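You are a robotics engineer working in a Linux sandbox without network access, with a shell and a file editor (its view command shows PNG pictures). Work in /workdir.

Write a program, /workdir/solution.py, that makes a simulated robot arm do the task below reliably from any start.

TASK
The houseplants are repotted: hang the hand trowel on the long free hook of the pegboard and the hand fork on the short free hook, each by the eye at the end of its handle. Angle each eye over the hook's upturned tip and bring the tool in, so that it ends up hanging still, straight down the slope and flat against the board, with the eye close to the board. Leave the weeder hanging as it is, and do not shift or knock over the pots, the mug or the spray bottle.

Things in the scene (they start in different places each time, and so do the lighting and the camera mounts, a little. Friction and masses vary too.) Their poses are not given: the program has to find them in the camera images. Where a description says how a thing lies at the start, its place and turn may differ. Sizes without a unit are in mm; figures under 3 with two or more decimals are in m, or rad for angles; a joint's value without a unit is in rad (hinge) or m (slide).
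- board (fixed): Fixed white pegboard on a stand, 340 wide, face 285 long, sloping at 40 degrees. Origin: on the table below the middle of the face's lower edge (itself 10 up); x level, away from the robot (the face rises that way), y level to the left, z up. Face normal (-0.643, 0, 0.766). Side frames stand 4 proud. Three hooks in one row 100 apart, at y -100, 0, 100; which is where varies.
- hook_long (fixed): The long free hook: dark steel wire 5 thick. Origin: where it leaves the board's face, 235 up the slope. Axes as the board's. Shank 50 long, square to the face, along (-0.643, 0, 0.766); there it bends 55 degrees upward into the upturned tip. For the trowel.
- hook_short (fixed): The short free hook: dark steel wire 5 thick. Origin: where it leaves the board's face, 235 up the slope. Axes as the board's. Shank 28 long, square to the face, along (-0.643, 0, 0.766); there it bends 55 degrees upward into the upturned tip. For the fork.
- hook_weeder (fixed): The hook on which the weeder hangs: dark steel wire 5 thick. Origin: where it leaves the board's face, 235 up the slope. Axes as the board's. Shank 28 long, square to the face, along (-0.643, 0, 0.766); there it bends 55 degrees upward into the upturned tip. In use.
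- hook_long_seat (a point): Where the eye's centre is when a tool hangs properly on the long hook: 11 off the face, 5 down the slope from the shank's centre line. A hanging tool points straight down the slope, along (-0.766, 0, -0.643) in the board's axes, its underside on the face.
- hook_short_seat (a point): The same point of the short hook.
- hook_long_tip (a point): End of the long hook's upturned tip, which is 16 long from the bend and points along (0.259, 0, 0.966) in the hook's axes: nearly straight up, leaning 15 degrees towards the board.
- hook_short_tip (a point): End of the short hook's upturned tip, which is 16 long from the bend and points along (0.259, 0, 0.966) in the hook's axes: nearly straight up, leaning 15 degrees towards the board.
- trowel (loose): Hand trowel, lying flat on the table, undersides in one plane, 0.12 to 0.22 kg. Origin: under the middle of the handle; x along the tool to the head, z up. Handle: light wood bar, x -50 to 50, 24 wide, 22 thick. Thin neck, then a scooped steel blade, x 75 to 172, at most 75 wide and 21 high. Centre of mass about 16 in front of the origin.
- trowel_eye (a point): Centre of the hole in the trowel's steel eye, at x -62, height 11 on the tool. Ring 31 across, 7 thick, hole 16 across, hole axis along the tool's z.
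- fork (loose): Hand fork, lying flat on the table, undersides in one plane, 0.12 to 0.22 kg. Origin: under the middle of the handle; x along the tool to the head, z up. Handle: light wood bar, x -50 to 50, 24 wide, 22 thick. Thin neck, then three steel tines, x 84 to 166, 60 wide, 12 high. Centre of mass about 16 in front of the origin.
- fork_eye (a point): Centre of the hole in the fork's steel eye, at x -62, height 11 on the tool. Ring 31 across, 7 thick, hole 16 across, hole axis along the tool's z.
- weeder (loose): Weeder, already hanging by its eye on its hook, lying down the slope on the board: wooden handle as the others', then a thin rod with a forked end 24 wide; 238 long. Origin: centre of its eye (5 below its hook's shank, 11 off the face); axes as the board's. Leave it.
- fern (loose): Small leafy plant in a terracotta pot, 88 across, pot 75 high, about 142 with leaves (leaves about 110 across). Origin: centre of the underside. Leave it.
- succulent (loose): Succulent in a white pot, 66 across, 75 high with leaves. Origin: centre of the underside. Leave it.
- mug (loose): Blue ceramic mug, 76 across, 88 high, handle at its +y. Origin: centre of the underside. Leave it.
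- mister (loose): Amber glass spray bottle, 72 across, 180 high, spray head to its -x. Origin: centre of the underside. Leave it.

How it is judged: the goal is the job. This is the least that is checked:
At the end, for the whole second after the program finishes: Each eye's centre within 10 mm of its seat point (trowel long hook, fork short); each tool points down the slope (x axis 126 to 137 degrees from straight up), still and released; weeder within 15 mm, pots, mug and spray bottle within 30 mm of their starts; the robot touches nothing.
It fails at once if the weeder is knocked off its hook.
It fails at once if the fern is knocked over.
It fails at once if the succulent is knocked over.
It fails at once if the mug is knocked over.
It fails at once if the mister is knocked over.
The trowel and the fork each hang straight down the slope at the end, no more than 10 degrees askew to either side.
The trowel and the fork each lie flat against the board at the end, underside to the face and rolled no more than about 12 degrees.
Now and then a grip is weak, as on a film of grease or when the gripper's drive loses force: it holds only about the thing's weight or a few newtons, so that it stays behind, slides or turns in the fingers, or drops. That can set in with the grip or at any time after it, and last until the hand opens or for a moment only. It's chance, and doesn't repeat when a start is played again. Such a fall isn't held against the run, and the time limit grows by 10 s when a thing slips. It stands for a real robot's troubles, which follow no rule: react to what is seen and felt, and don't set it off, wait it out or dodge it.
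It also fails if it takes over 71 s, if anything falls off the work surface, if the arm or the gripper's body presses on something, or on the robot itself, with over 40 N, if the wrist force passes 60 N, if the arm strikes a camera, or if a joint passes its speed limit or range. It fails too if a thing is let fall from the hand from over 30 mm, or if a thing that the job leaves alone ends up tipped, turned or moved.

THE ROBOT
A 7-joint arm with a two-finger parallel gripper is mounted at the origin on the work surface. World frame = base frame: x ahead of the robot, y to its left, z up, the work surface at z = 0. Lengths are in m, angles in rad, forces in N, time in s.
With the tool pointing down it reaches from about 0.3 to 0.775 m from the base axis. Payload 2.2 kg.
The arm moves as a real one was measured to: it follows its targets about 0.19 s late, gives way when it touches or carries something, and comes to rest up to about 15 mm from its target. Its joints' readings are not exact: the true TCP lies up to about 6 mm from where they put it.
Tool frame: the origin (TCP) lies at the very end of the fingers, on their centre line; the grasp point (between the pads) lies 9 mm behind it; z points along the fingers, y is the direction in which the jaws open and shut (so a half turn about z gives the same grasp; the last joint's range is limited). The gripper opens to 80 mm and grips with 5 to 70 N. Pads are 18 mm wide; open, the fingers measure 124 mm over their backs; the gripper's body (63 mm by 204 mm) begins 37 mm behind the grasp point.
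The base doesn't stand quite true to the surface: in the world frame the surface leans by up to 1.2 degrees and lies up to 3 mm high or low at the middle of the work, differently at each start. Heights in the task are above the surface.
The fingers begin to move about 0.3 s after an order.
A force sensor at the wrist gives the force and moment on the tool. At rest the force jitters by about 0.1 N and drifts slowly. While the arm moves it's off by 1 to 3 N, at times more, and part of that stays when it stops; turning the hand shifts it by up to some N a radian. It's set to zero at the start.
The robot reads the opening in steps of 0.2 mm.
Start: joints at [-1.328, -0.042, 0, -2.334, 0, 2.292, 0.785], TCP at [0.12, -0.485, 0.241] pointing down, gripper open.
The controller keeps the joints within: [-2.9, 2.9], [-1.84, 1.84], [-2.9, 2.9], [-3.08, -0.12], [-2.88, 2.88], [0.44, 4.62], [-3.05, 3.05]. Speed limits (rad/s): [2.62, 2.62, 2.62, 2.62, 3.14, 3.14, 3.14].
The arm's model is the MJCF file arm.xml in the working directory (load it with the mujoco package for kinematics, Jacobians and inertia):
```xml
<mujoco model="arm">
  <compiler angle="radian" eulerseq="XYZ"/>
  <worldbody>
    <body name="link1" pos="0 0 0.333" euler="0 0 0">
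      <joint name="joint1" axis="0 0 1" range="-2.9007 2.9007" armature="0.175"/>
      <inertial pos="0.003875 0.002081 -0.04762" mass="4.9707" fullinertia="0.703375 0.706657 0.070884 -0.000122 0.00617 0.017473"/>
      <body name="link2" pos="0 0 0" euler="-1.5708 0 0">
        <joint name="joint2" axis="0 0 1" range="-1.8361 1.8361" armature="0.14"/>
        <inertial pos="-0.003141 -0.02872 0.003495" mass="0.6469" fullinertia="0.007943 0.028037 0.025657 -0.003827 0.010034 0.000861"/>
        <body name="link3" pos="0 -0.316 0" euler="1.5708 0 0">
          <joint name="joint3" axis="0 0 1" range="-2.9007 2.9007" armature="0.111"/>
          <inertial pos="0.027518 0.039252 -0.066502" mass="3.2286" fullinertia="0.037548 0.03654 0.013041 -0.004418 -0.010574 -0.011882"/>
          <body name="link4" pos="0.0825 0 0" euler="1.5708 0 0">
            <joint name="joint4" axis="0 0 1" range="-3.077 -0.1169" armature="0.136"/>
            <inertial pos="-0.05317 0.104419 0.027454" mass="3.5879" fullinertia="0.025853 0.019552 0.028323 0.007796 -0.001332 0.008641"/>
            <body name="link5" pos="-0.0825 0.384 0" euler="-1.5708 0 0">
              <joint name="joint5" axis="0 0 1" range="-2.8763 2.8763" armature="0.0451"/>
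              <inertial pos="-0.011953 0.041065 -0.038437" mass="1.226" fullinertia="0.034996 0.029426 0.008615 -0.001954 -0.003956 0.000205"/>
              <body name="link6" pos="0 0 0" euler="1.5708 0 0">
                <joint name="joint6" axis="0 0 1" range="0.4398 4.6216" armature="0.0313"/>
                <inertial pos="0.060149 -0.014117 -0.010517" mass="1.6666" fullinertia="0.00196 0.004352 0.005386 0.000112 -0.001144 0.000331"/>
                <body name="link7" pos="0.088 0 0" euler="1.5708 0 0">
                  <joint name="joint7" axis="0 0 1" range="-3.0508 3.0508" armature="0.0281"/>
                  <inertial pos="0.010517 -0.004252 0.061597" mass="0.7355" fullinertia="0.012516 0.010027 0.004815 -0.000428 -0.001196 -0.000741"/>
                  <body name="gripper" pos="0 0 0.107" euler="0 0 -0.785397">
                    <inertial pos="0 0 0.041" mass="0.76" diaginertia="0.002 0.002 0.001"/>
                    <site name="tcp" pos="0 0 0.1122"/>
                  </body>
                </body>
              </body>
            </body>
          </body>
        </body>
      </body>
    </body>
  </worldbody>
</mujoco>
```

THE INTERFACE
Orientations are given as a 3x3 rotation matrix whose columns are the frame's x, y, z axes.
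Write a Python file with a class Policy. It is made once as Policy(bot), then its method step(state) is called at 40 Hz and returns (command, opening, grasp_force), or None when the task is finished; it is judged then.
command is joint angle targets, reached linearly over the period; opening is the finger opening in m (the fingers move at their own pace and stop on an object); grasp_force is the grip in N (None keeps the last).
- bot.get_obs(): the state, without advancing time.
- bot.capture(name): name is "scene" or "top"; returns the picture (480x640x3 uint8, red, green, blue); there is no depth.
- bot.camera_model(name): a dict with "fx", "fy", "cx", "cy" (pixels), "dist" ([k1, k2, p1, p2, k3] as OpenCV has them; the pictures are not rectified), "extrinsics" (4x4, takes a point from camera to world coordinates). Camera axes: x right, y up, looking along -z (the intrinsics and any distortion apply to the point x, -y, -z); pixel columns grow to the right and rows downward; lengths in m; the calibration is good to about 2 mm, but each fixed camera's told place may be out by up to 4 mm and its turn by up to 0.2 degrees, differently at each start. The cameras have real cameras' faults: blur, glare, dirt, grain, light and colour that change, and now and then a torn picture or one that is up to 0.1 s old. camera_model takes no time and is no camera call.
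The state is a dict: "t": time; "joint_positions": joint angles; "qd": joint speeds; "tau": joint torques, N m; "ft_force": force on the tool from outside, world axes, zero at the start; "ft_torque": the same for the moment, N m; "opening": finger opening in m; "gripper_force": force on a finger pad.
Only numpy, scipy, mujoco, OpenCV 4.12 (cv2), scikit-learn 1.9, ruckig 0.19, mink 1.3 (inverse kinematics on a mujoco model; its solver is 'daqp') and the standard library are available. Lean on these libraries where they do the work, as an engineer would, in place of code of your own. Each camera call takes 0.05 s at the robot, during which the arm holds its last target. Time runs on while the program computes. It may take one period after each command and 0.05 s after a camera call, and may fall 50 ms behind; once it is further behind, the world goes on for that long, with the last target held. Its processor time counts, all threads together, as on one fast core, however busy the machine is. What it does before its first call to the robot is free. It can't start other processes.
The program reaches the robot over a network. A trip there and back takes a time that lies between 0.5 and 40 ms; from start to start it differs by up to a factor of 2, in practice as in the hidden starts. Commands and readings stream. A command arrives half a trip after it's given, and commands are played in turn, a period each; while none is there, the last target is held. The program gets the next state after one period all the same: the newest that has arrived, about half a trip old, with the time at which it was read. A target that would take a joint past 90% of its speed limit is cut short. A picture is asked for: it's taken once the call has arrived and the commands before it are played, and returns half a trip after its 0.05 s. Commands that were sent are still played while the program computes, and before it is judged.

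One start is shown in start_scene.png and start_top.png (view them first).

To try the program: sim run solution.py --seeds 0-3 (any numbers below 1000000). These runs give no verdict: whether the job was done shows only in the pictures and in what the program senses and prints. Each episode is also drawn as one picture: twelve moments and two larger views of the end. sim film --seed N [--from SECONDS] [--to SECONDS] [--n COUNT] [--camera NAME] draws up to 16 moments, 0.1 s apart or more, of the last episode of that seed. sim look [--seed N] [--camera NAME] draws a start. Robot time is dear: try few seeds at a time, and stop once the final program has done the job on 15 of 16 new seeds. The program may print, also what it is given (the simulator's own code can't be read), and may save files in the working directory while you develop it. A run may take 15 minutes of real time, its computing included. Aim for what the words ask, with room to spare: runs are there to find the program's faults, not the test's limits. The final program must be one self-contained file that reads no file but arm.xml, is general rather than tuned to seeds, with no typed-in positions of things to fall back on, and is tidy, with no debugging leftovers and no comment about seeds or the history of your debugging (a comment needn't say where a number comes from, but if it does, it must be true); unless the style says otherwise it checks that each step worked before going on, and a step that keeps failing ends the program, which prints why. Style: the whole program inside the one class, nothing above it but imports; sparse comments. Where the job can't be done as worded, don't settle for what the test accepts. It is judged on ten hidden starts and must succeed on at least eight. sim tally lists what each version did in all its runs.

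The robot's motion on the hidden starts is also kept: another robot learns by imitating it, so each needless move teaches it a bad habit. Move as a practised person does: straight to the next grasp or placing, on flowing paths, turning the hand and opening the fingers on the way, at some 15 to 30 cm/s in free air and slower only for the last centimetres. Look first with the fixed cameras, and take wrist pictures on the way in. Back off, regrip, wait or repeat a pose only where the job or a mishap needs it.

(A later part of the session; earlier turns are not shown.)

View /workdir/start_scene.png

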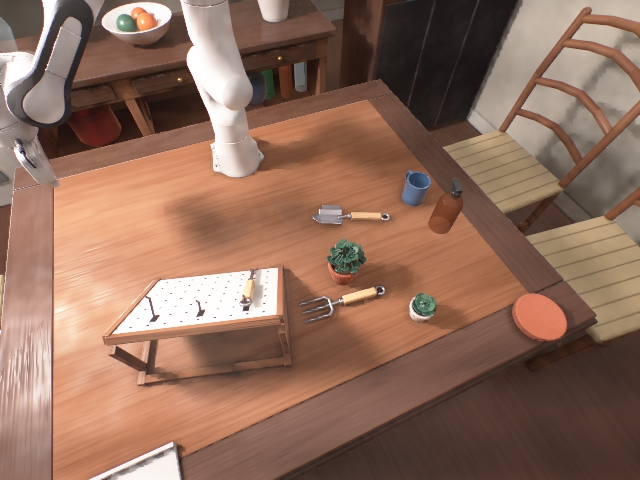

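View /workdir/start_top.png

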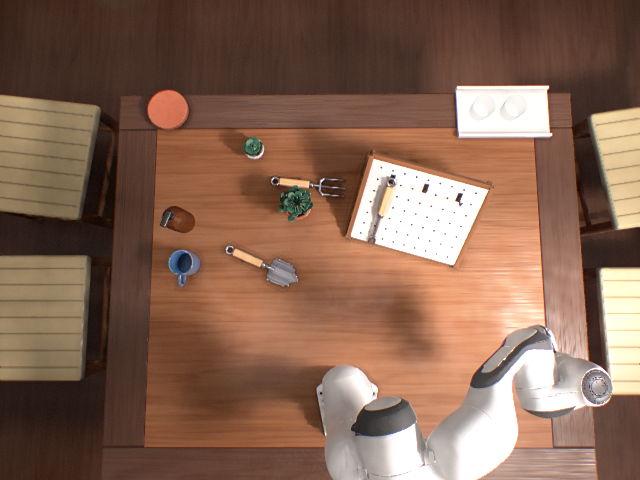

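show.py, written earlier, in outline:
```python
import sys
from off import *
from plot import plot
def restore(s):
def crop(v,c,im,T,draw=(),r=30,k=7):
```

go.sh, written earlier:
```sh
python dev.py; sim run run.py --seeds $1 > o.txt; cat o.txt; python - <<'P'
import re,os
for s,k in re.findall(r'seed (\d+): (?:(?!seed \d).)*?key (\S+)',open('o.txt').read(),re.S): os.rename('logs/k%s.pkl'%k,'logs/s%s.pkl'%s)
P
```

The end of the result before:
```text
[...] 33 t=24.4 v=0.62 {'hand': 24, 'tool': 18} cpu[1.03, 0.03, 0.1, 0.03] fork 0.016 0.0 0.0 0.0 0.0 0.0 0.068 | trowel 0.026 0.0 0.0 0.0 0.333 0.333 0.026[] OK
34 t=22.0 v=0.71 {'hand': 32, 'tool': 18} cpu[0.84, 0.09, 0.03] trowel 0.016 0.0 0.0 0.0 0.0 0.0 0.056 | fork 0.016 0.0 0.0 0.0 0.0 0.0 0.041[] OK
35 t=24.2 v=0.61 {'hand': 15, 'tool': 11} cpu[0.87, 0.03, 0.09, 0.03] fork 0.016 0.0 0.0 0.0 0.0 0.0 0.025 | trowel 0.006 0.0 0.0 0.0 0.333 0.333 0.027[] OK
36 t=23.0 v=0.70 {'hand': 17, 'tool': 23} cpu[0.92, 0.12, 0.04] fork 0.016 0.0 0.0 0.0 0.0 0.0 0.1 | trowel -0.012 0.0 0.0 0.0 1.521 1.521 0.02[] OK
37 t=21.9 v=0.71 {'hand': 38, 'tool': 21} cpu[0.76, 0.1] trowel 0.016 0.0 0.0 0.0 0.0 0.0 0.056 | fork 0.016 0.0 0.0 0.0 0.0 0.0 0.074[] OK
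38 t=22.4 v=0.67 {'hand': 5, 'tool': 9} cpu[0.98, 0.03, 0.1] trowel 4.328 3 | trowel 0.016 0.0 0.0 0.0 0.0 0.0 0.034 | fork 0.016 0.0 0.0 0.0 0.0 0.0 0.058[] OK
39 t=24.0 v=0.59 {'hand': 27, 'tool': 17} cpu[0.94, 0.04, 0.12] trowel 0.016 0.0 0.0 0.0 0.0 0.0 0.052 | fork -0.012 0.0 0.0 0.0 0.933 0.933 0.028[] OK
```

```bash
cd /workdir; cat > rep.py <<'E'
from show import *
rows=[]
for s in sys.argv[1:]:
    v,L=restore(s); P=L['keep'][-1]['pics']; B=v.background; out=[]; r=[]
    pts={n:v.apply(v.table,np.array([*v.things[n],z])) for n,z in(('fern',.1),('succulent',.05),('mug',.06),('mister',.1))}; pts['weeder']=v.apply(v.face,np.array([-.2,v.slot['weeder'],.01]))
    for n,p in pts.items():
        m=[]
        for c in v.CAMS:
            u=tuple(np.rint(v.project(c,p))); a,b=(cv2.getRectSubPix(x[c].astype('u1'),(45,45),u) for x in(B,P))
            if c=='scene': r.append(cv2.resize(np.vstack([a,b]),None,fx=2.5,fy=2.5,interpolation=cv2.INTER_CUBIC)[:224])
            g=lambda x:cv2.GaussianBlur(np.log(x.mean(2)+20).astype('f4'),None,.7)
            try: cc,W=cv2.findTransformECC(g(a),g(b),np.eye(2,3,dtype='f4'),cv2.MOTION_EUCLIDEAN,(3,40,1e-4),None,1); m.append('%.1fpx/%.0fdeg'%(np.hypot(*(W@[22,22,1]-22)),abs(np.degrees(W[1,0]))))
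            except cv2.error: m.append('?')
        out.append(n[:3]+' '+','.join(m))
    print(s,' | '.join(out))
    x,y=np.meshgrid(np.linspace(.17,-.17,360)*-1,np.linspace(-.29,-.08,224)); 
    r.append(v.sample('top',P['top'],v.apply(v.face,np.dstack([y,x,x*0+.011]).reshape(-1,3)).reshape(*x.shape,3)))
    for n in('trowel','fork'): r.append(crop(v,'scene',P['scene'],v.on_hook(n,(-.015,0,.011),v.SLOPE),(),28,4)[...,::-1])
    row=np.hstack(r)[...,::-1].copy(); cv2.putText(row,s,(2,14),0,.6,(255,255,255),2); rows.append(row)
cv2.imwrite('z.png',np.vstack(rows))
E
export OMP_NUM_THREADS=1; bash go.sh 17,20,23,38; python rep.py 17 20 23 38
```

View /workdir/z.png

```text
seed 17: ran (50.9 s, 1.47 s of it while the program computed)
  peaks (forces smoothed over 0.04 s; joint_speed as a share of its limit): {'wrist_N': 13.97, 'joint_speed': 0.51}
  printed:
    0.00 grasp fork 0.006 0.0 0.0 10.0 4.927 4.927 0.015
    6.61 touch [-0.9  0.3  0.8]
    7.61 closed 25.506 54.283
    8.5 s: the tool slipped from the fingers
    11.93 hung trowel 0.06 [-2.4  1.1  3.1] [-0.   0.   4.7]
    11.93 hung fork 0.074 [-2.   0.5  2.2] [-0.   0.3  7.2]
    11.93 grasp fork -0.004 0.0 0.0 0.0 1.458 1.458 0.02
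    16.16 touch [-0.5 -0.1  0.8]
    16.93 closed 23.634 59.625
    21.21 seen fork 0.406 [-5.2  6.4 -6. ] [-21.8  -9.2  45.9] [ -0.3 -21.4   0.4]
    23.58 seen fork 0.341 [-0.8 -1.3  3.7] [ 2.2  1.1 14.2] [-0.2 -1.   0.3]
    23.61 grasp trowel 0.056 36.0 0.016 20.0 16.22 17.42 0.008
    27.93 touch [ 1.7  1.3 -1. ]
    28.98 closed 20.826 57.816
    32.92 closed 26.91 50.97
    33.8 s: the tool slipped from the fingers
    37.60 hung trowel 0.088 [-2.3  0.9  3.2] [-0.   0.2  4.6]
    37.60 grasp trowel 0.016 0.0 0.0 0.0 0.0 0.0 0.026
    41.82 touch [-0.3  0.7 -0.9]
    42.59 closed 23.634 59.915
    45.32 seen trowel 0.385 [-0.4  5.3 -3.1] [-27.1  -6.4  67.6] [ -0.2 -20.3   0.4]
    47.89 seen trowel 0.358 [-1.8 -1.7  0.1] [ 4.7  0.3 11.8] [-0.  -0.1  0.2]
    49.39 hung fork 0.388 [ 5.1  0.1 10.9] [ 0.  -0.4  1.9]
    49.39 hung trowel 0.379 [ 8.1  2.1 10.5] [-0.  -0.2 -1.7]
    Both tools are hanging.
    key 0.355181
seed 20: ran (30.41 s, 1.07 s of it while the program computed)
  peaks (forces smoothed over 0.04 s; joint_speed as a share of its limit): {'wrist_N': 11.55, 'joint_speed': 0.48}
  printed:
    0.00 grasp fork 0.044 24.0 -0.016 0.0 3.821 3.821 0.023
    5.78 touch [ 0.1 -0.2 -0.5]
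    6.80 closed 24.336 58.18
    10.36 seen fork 0.388 [ -9.9 -13.1  -1.5] [-25.3  16.1  49.8] [  1.  -20.4  -5.5]
    12.98 seen fork 0.374 [-1.6 -1.7  1.6] [ 3.6  2.6 12.5] [-0.1  0.9 -2.8]
    13.07 grasp trowel -0.062 -15.0 0.0 30.0 6.77 7.799 0.022
    16.77 touch [-0.4 -0.4 -1.9]
    17.52 closed 28.314 62.766
    21.12 closed 24.336 56.605
    24.61 seen trowel 0.317 [2.4 7.4 4.3] [-31.2  -7.1  75.4] [ -0.9 -20.9   4.7]
    27.01 blocked [-4.6  3.   6.4]
    27.32 seen trowel 0.303 [ 0.8 -1.5 -1.5] [ 0.4  1.4 13.5] [-0.1  0.5  0.7]
    28.88 hung fork 0.355 [ 4.1 -1.3 12.2] [ 0.   0.6 -2.4]
    28.88 hung trowel 0.337 [ 5.7 -0.8 11. ] [-0.  -0.1  0.4]
    Both tools are hanging.
    key 0.336507
seed 23: ran (26.16 s, 0.92 s of it while the program computed)
  peaks (forces smoothed over 0.04 s; joint_speed as a share of its limit): {'wrist_N': 10.43, 'joint_speed': 0.47}
  printed:
    0.00 grasp fork 0.016 0.0 0.0 0.0 0.0 0.0 0.028
    5.14 touch [-0.2 -0.2  0.1]
    5.92 closed 23.634 59.933
    8.28 seen fork 0.365 [-1.1  3.4 -1.1] [-28.4  -2.3  50. ] [  0.  -21.    0.4]
    10.58 seen fork 0.339 [-2.4 -2.2 -0.9] [ 5.6  2.3 11.6] [0.1 0.4 0.1]
    10.61 grasp trowel 0.044 24.0 0.016 20.0 12.59 12.59 0.012
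    14.39 touch [-0.5 -0.9 -0.7]
    15.39 closed 25.74 56.17
    20.04 seen trowel 0.347 [ -9.9 -20.7  -3.5] [-20.8  21.   70.9] [  2.3 -20.6 -12.5]
    23.09 seen trowel 0.358 [-1.8 -1.7  2.1] [ 3.   2.4 13.5] [-0.1  0.6 -3.7]
    24.63 hung fork 0.392 [ 4.5 -0.  11.1] [0.  0.3 1.3]
    24.63 hung trowel 0.372 [ 6.3  1.6 10.3] [ 0.   0.1 -3.9]
    Both tools are hanging.
    key 0.334843
seed 38: ran (25.47 s, 0.48 s of it while the program computed)
  peaks (forces smoothed over 0.04 s; joint_speed as a share of its limit): {'wrist_N': 9.87, 'joint_speed': 0.58}
  printed:
    0.00 grasp trowel 0.016 0.0 0.0 0.0 0.0 0.0 0.034
    5.36 touch [-0.5  0.8  0.2]
    6.13 closed 23.634 59.948
    9.03 seen trowel 0.349 [-1.   1.3 -1.8] [-27.5   0.8  70.3] [  4.1 -22.4 -22.7]
    11.75 blocked [-11.4   5.4  10.9]
    12.07 seen trowel 0.349 [-2.7 -1.8 -5.1] [6.8 2.2 9.4] [-0.3 -0.6 -0.1]
    12.09 grasp fork 0.016 0.0 0.0 0.0 0.0 0.0 0.058
    15.59 touch [-0.3  0.6  0.4]
    16.37 closed 23.634 59.993
    20.16 seen fork 0.348 [-5.1  5.  -2.8] [-20.9  -1.   50.7] [ -0.  -22.1   0.3]
    22.45 seen fork 0.323 [-4.1 -1.7 -4.1] [7.5 3.3 9.8] [ 0.  -0.1  0.3]
    23.95 hung trowel 0.352 [ 3.7  0.8 11. ] [ 0.   0.3 -1. ]
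    23.95 hung fork 0.318 [ 5.8 -1.3 10.1] [0.  1.  1.4]
    Both tools are hanging.
    key 0.312517
seed 17 drawn, picture: /workdir/pics/film_53_17.png
seed 20 drawn, picture: /workdir/pics/film_53_20.png
seed 23 drawn, picture: /workdir/pics/film_53_23.png
seed 38 drawn, picture: /workdir/pics/film_53_38.png
4 run
17 fer 0.1px/0deg,0.1px/0deg | suc 0.1px/0deg,2.2px/6deg | mug 0.0px/0deg,? | mis 0.1px/0deg,0.0px/0deg | wee 0.1px/0deg,1.8px/3deg
20 fer 0.6px/2deg,0.3px/3deg | suc ?,0.0px/0deg | mug 0.0px/0deg,? | mis 0.1px/1deg,0.0px/0deg | wee ?,0.2px/0deg
23 fer 0.1px/0deg,0.0px/0deg | suc 0.0px/0deg,15.9px/40deg | mug 0.0px/0deg,1.5px/1deg | mis 0.0px/0deg,0.0px/0deg | wee 0.3px/1deg,0.2px/0deg
38 fer 0.4px/1deg,2.0px/8deg | suc ?,? | mug 0.1px/0deg,? | mis 0.1px/0deg,? | wee 1.0px/2deg,0.4px/2deg
```

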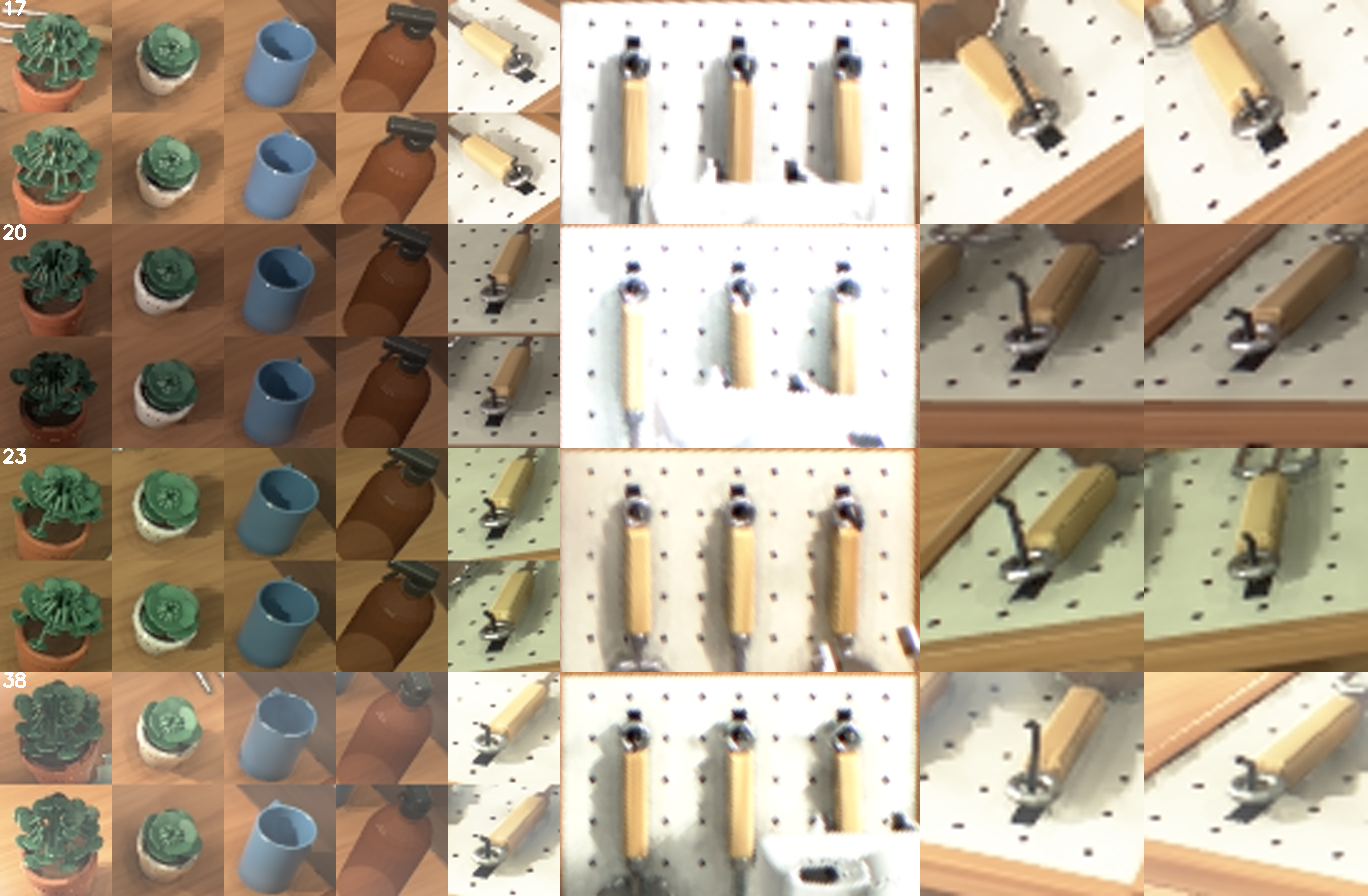

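```bash
cd /workdir; python - <<'E'
from show import *
v,L=restore(17); S=L['steps']
for a,b in((7.2,8.6),(32.5,33.9)):
    for x in S:
        s=x[0]
        if a<s['t']<b and round(s['t']/.025)%2==0: print('%.2f o=%.1f g=%.0f z=%.0f'%(s['t'],s['opening']*1e3,s['gripper_force'],v.fk(s['joint_positions'])[2,3]*1e3),s['ft_force'].round(1),s['ft_torque'].round(2))
    print()
traces(38)
E
sim tally | tail -20
```

View /workdir/tr.png

```text
7.21 o=56.9 g=0 z=10 [-0.4 -2.4 -0.1] [ 0.05  0.03 -0.07]
7.26 o=51.9 g=0 z=10 [-0.4 -2.4 -0.1] [ 0.05  0.04 -0.07]
7.31 o=46.8 g=0 z=10 [-0.2 -2.2 -0.2] [ 0.06  0.04 -0.07]
7.36 o=41.9 g=0 z=10 [-0.3 -2.4 -0.2] [ 0.05  0.02 -0.07]
7.41 o=36.7 g=0 z=10 [ 0.2 -2.  -0.1] [ 0.1  -0.04 -0.07]
7.46 o=31.8 g=0 z=10 [-0.2 -2.4 -0.4] [ 0.03  0.02 -0.08]
7.51 o=26.9 g=4 z=10 [-1.  -1.9  0.1] [ 0.14  0.24 -0.09]
7.56 o=25.5 g=54 z=10 [-0.1 -2.1 -0.7] [ 0.06  0.01 -0.07]
7.61 o=25.5 g=54 z=10 [-0.2 -2.4 -0.6] [ 0.02 -0.01 -0.07]
7.66 o=25.5 g=54 z=10 [-0.1 -2.4 -0.5] [ 0.03 -0.01 -0.06]
7.71 o=24.1 g=40 z=10 [-2.5 -1.2 -0.4] [ 0.49  0.51 -0.84]
7.76 o=23.9 g=11 z=10 [-0.4 -2.6 -1.2] [ 0.02  0.04 -0.1 ]
7.81 o=23.9 g=3 z=10 [-0.6 -2.3 -1.1] [ 0.06  0.06 -0.07]
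7.86 o=24.1 g=3 z=12 [ 0.2 -2.2 -1.9] [ 0.06  0.06 -0.07]
7.91 o=24.1 g=3 z=14 [ 0.2 -1.7 -1.9] [-0.   -0.04 -0.08]
7.96 o=24.1 g=3 z=18 [-0.3 -1.7 -1.3] [-0.   -0.07 -0.07]
8.01 o=23.9 g=3 z=22 [ 0.3 -3.7 -1.3] [-0.01 -0.07 -0.08]
8.06 o=23.9 g=3 z=28 [ 0.7 -2.7 -0.2] [-0.   -0.06 -0.07]
8.11 o=16.6 g=0 z=35 [ 0.7 -2.3 -0.9] [ 0.02  0.   -0.08]
8.16 o=7.0 g=0 z=43 [ 0.6 -2.9 -1. ] [ 0.02  0.03 -0.07]
8.21 o=2.3 g=0 z=52 [-0.9 -2.6  0.1] [ 0.04  0.04 -0.07]
8.26 o=0.9 g=0 z=62 [-0.3 -2.2 -1.6] [ 0.05  0.05 -0.06]
8.31 o=0.5 g=0 z=73 [-0.1 -1.8 -0.3] [ 0.06  0.05 -0.07]
8.36 o=0.5 g=0 z=85 [-0.6 -2.5 -0.7] [ 0.06  0.02 -0.07]
8.41 o=0.5 g=0 z=95 [ 0.2 -3.  -2.3] [ 0.05  0.03 -0.07]
8.46 o=0.5 g=0 z=104 [-2.3 -2.1 -0.1] [ 0.05  0.03 -0.07]
8.51 o=0.5 g=0 z=111 [-1.2 -1.8  0.9] [ 0.07  0.05 -0.07]
8.56 o=0.5 g=0 z=116 [-0.8 -2.4  1.5] [ 0.05  0.08 -0.07]

32.55 o=53.8 g=0 z=6 [-0.7 -1.7  0.2] [ 0.04 -0.01 -0.05]
32.60 o=49.8 g=0 z=6 [-0.8 -1.8  0.2] [ 0.04 -0.   -0.05]
32.65 o=45.2 g=0 z=6 [-0.9 -1.7  0.1] [ 0.04  0.02 -0.06]
32.70 o=40.2 g=0 z=6 [-0.5 -2.3  0. ] [-0.02 -0.04 -0.05]
32.75 o=35.3 g=0 z=6 [-0.8 -2.1  0.1] [-0.01 -0.05 -0.05]
32.80 o=30.4 g=0 z=6 [-0.5 -1.9  0. ] [ 0.01 -0.04 -0.05]
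32.85 o=26.9 g=51 z=6 [-0.6 -2.  -0.2] [ 0.06  0.01 -0.03]
32.90 o=26.9 g=51 z=6 [-0.9 -1.8 -0.2] [ 0.06  0.02 -0.02]
32.95 o=26.9 g=51 z=6 [-0.8 -1.7 -0.1] [ 0.07  0.02 -0.02]
33.00 o=23.9 g=48 z=6 [-0.8 -2.9  0.4] [-0.   -0.14  0.76]
33.05 o=23.9 g=18 z=6 [-0.8 -2.   0.1] [ 0.01  0.02 -0.05]
33.10 o=23.9 g=16 z=6 [-0.7 -2.1  0.2] [-0.01 -0.03 -0.06]
33.15 o=23.9 g=16 z=6 [-0.7 -2.  -1.8] [-0.   -0.   -0.05]
33.20 o=23.9 g=16 z=7 [-0.  -2.  -2.4] [ 0.02 -0.02 -0.05]
33.25 o=23.9 g=16 z=9 [-0.2 -1.3 -2.7] [ 0.03  0.01 -0.04]
33.30 o=23.9 g=16 z=12 [-0.1 -1.6 -2.2] [ 0.04  0.01 -0.05]
33.35 o=23.9 g=16 z=17 [-1.3 -2.5 -2.3] [ 0.04  0.02 -0.06]
33.40 o=23.4 g=16 z=24 [-1.4 -2.2 -2.9] [ 0.06  0.04 -0.05]
33.45 o=14.0 g=0 z=32 [-0.6 -2.   0.6] [ 0.06  0.04 -0.06]
33.50 o=5.4 g=0 z=41 [-1.6 -1.5 -1. ] [ 0.07  0.03 -0.05]
33.55 o=1.9 g=0 z=52 [-2.1 -0.9 -0.3] [ 0.08  0.02 -0.05]
33.60 o=0.7 g=0 z=64 [-1.8 -0.5 -0.3] [ 0.08  0.03 -0.04]
33.65 o=0.5 g=0 z=77 [-0.3 -1.9  1.3] [ 0.06 -0.09 -0.06]
33.70 o=0.5 g=0 z=89 [ 0.3 -1.8  0.8] [ 0.06 -0.02 -0.04]
33.75 o=0.5 g=0 z=99 [-0.3 -0.6  1. ] [ 0.06  0.01 -0.04]
33.80 o=0.5 g=0 z=107 [-0.8 -0.8  0.8] [ 0.06  0.02 -0.05]
33.85 o=0.5 g=0 z=112 [ 0.1 -0.8  0.7] [ 0.09  0.06 -0.04]

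version 1, cap.py: 2 runs, on seeds 0-1; peak wrist force 0 N, highest fall 0 mm, largest shift of a thing to be left alone 0 mm
version 2, cap.py: 14 runs, on seeds 2-15; peak wrist force 0 N, highest fall 0 mm, largest shift of a thing to be left alone 0 mm
version 3, ident.py: 1 runs, on seeds 0; peak wrist force 30 N, highest fall 0 mm, largest shift of a thing to be left alone 0 mm
version 4, cap.py: 24 runs, on seeds 16-39; peak wrist force 0 N, highest fall 0 mm, largest shift of a thing to be left alone 0 mm
version 5, run.py: 2 runs, on seeds 21-22; peak wrist force 11 N, highest fall 0 mm, largest shift of a thing to be left alone 0 mm
version 6, run.py: 6 runs, on seeds 16-20,23; peak wrist force 10 N, highest fall 1 mm, largest shift of a thing to be left alone 0 mm
version 7, run.py: 4 runs, on seeds 17,20,23,38; peak wrist force 14 N, highest fall 0 mm, largest shift of a thing to be left alone 0 mm
The program as it stands hasn't run.
```

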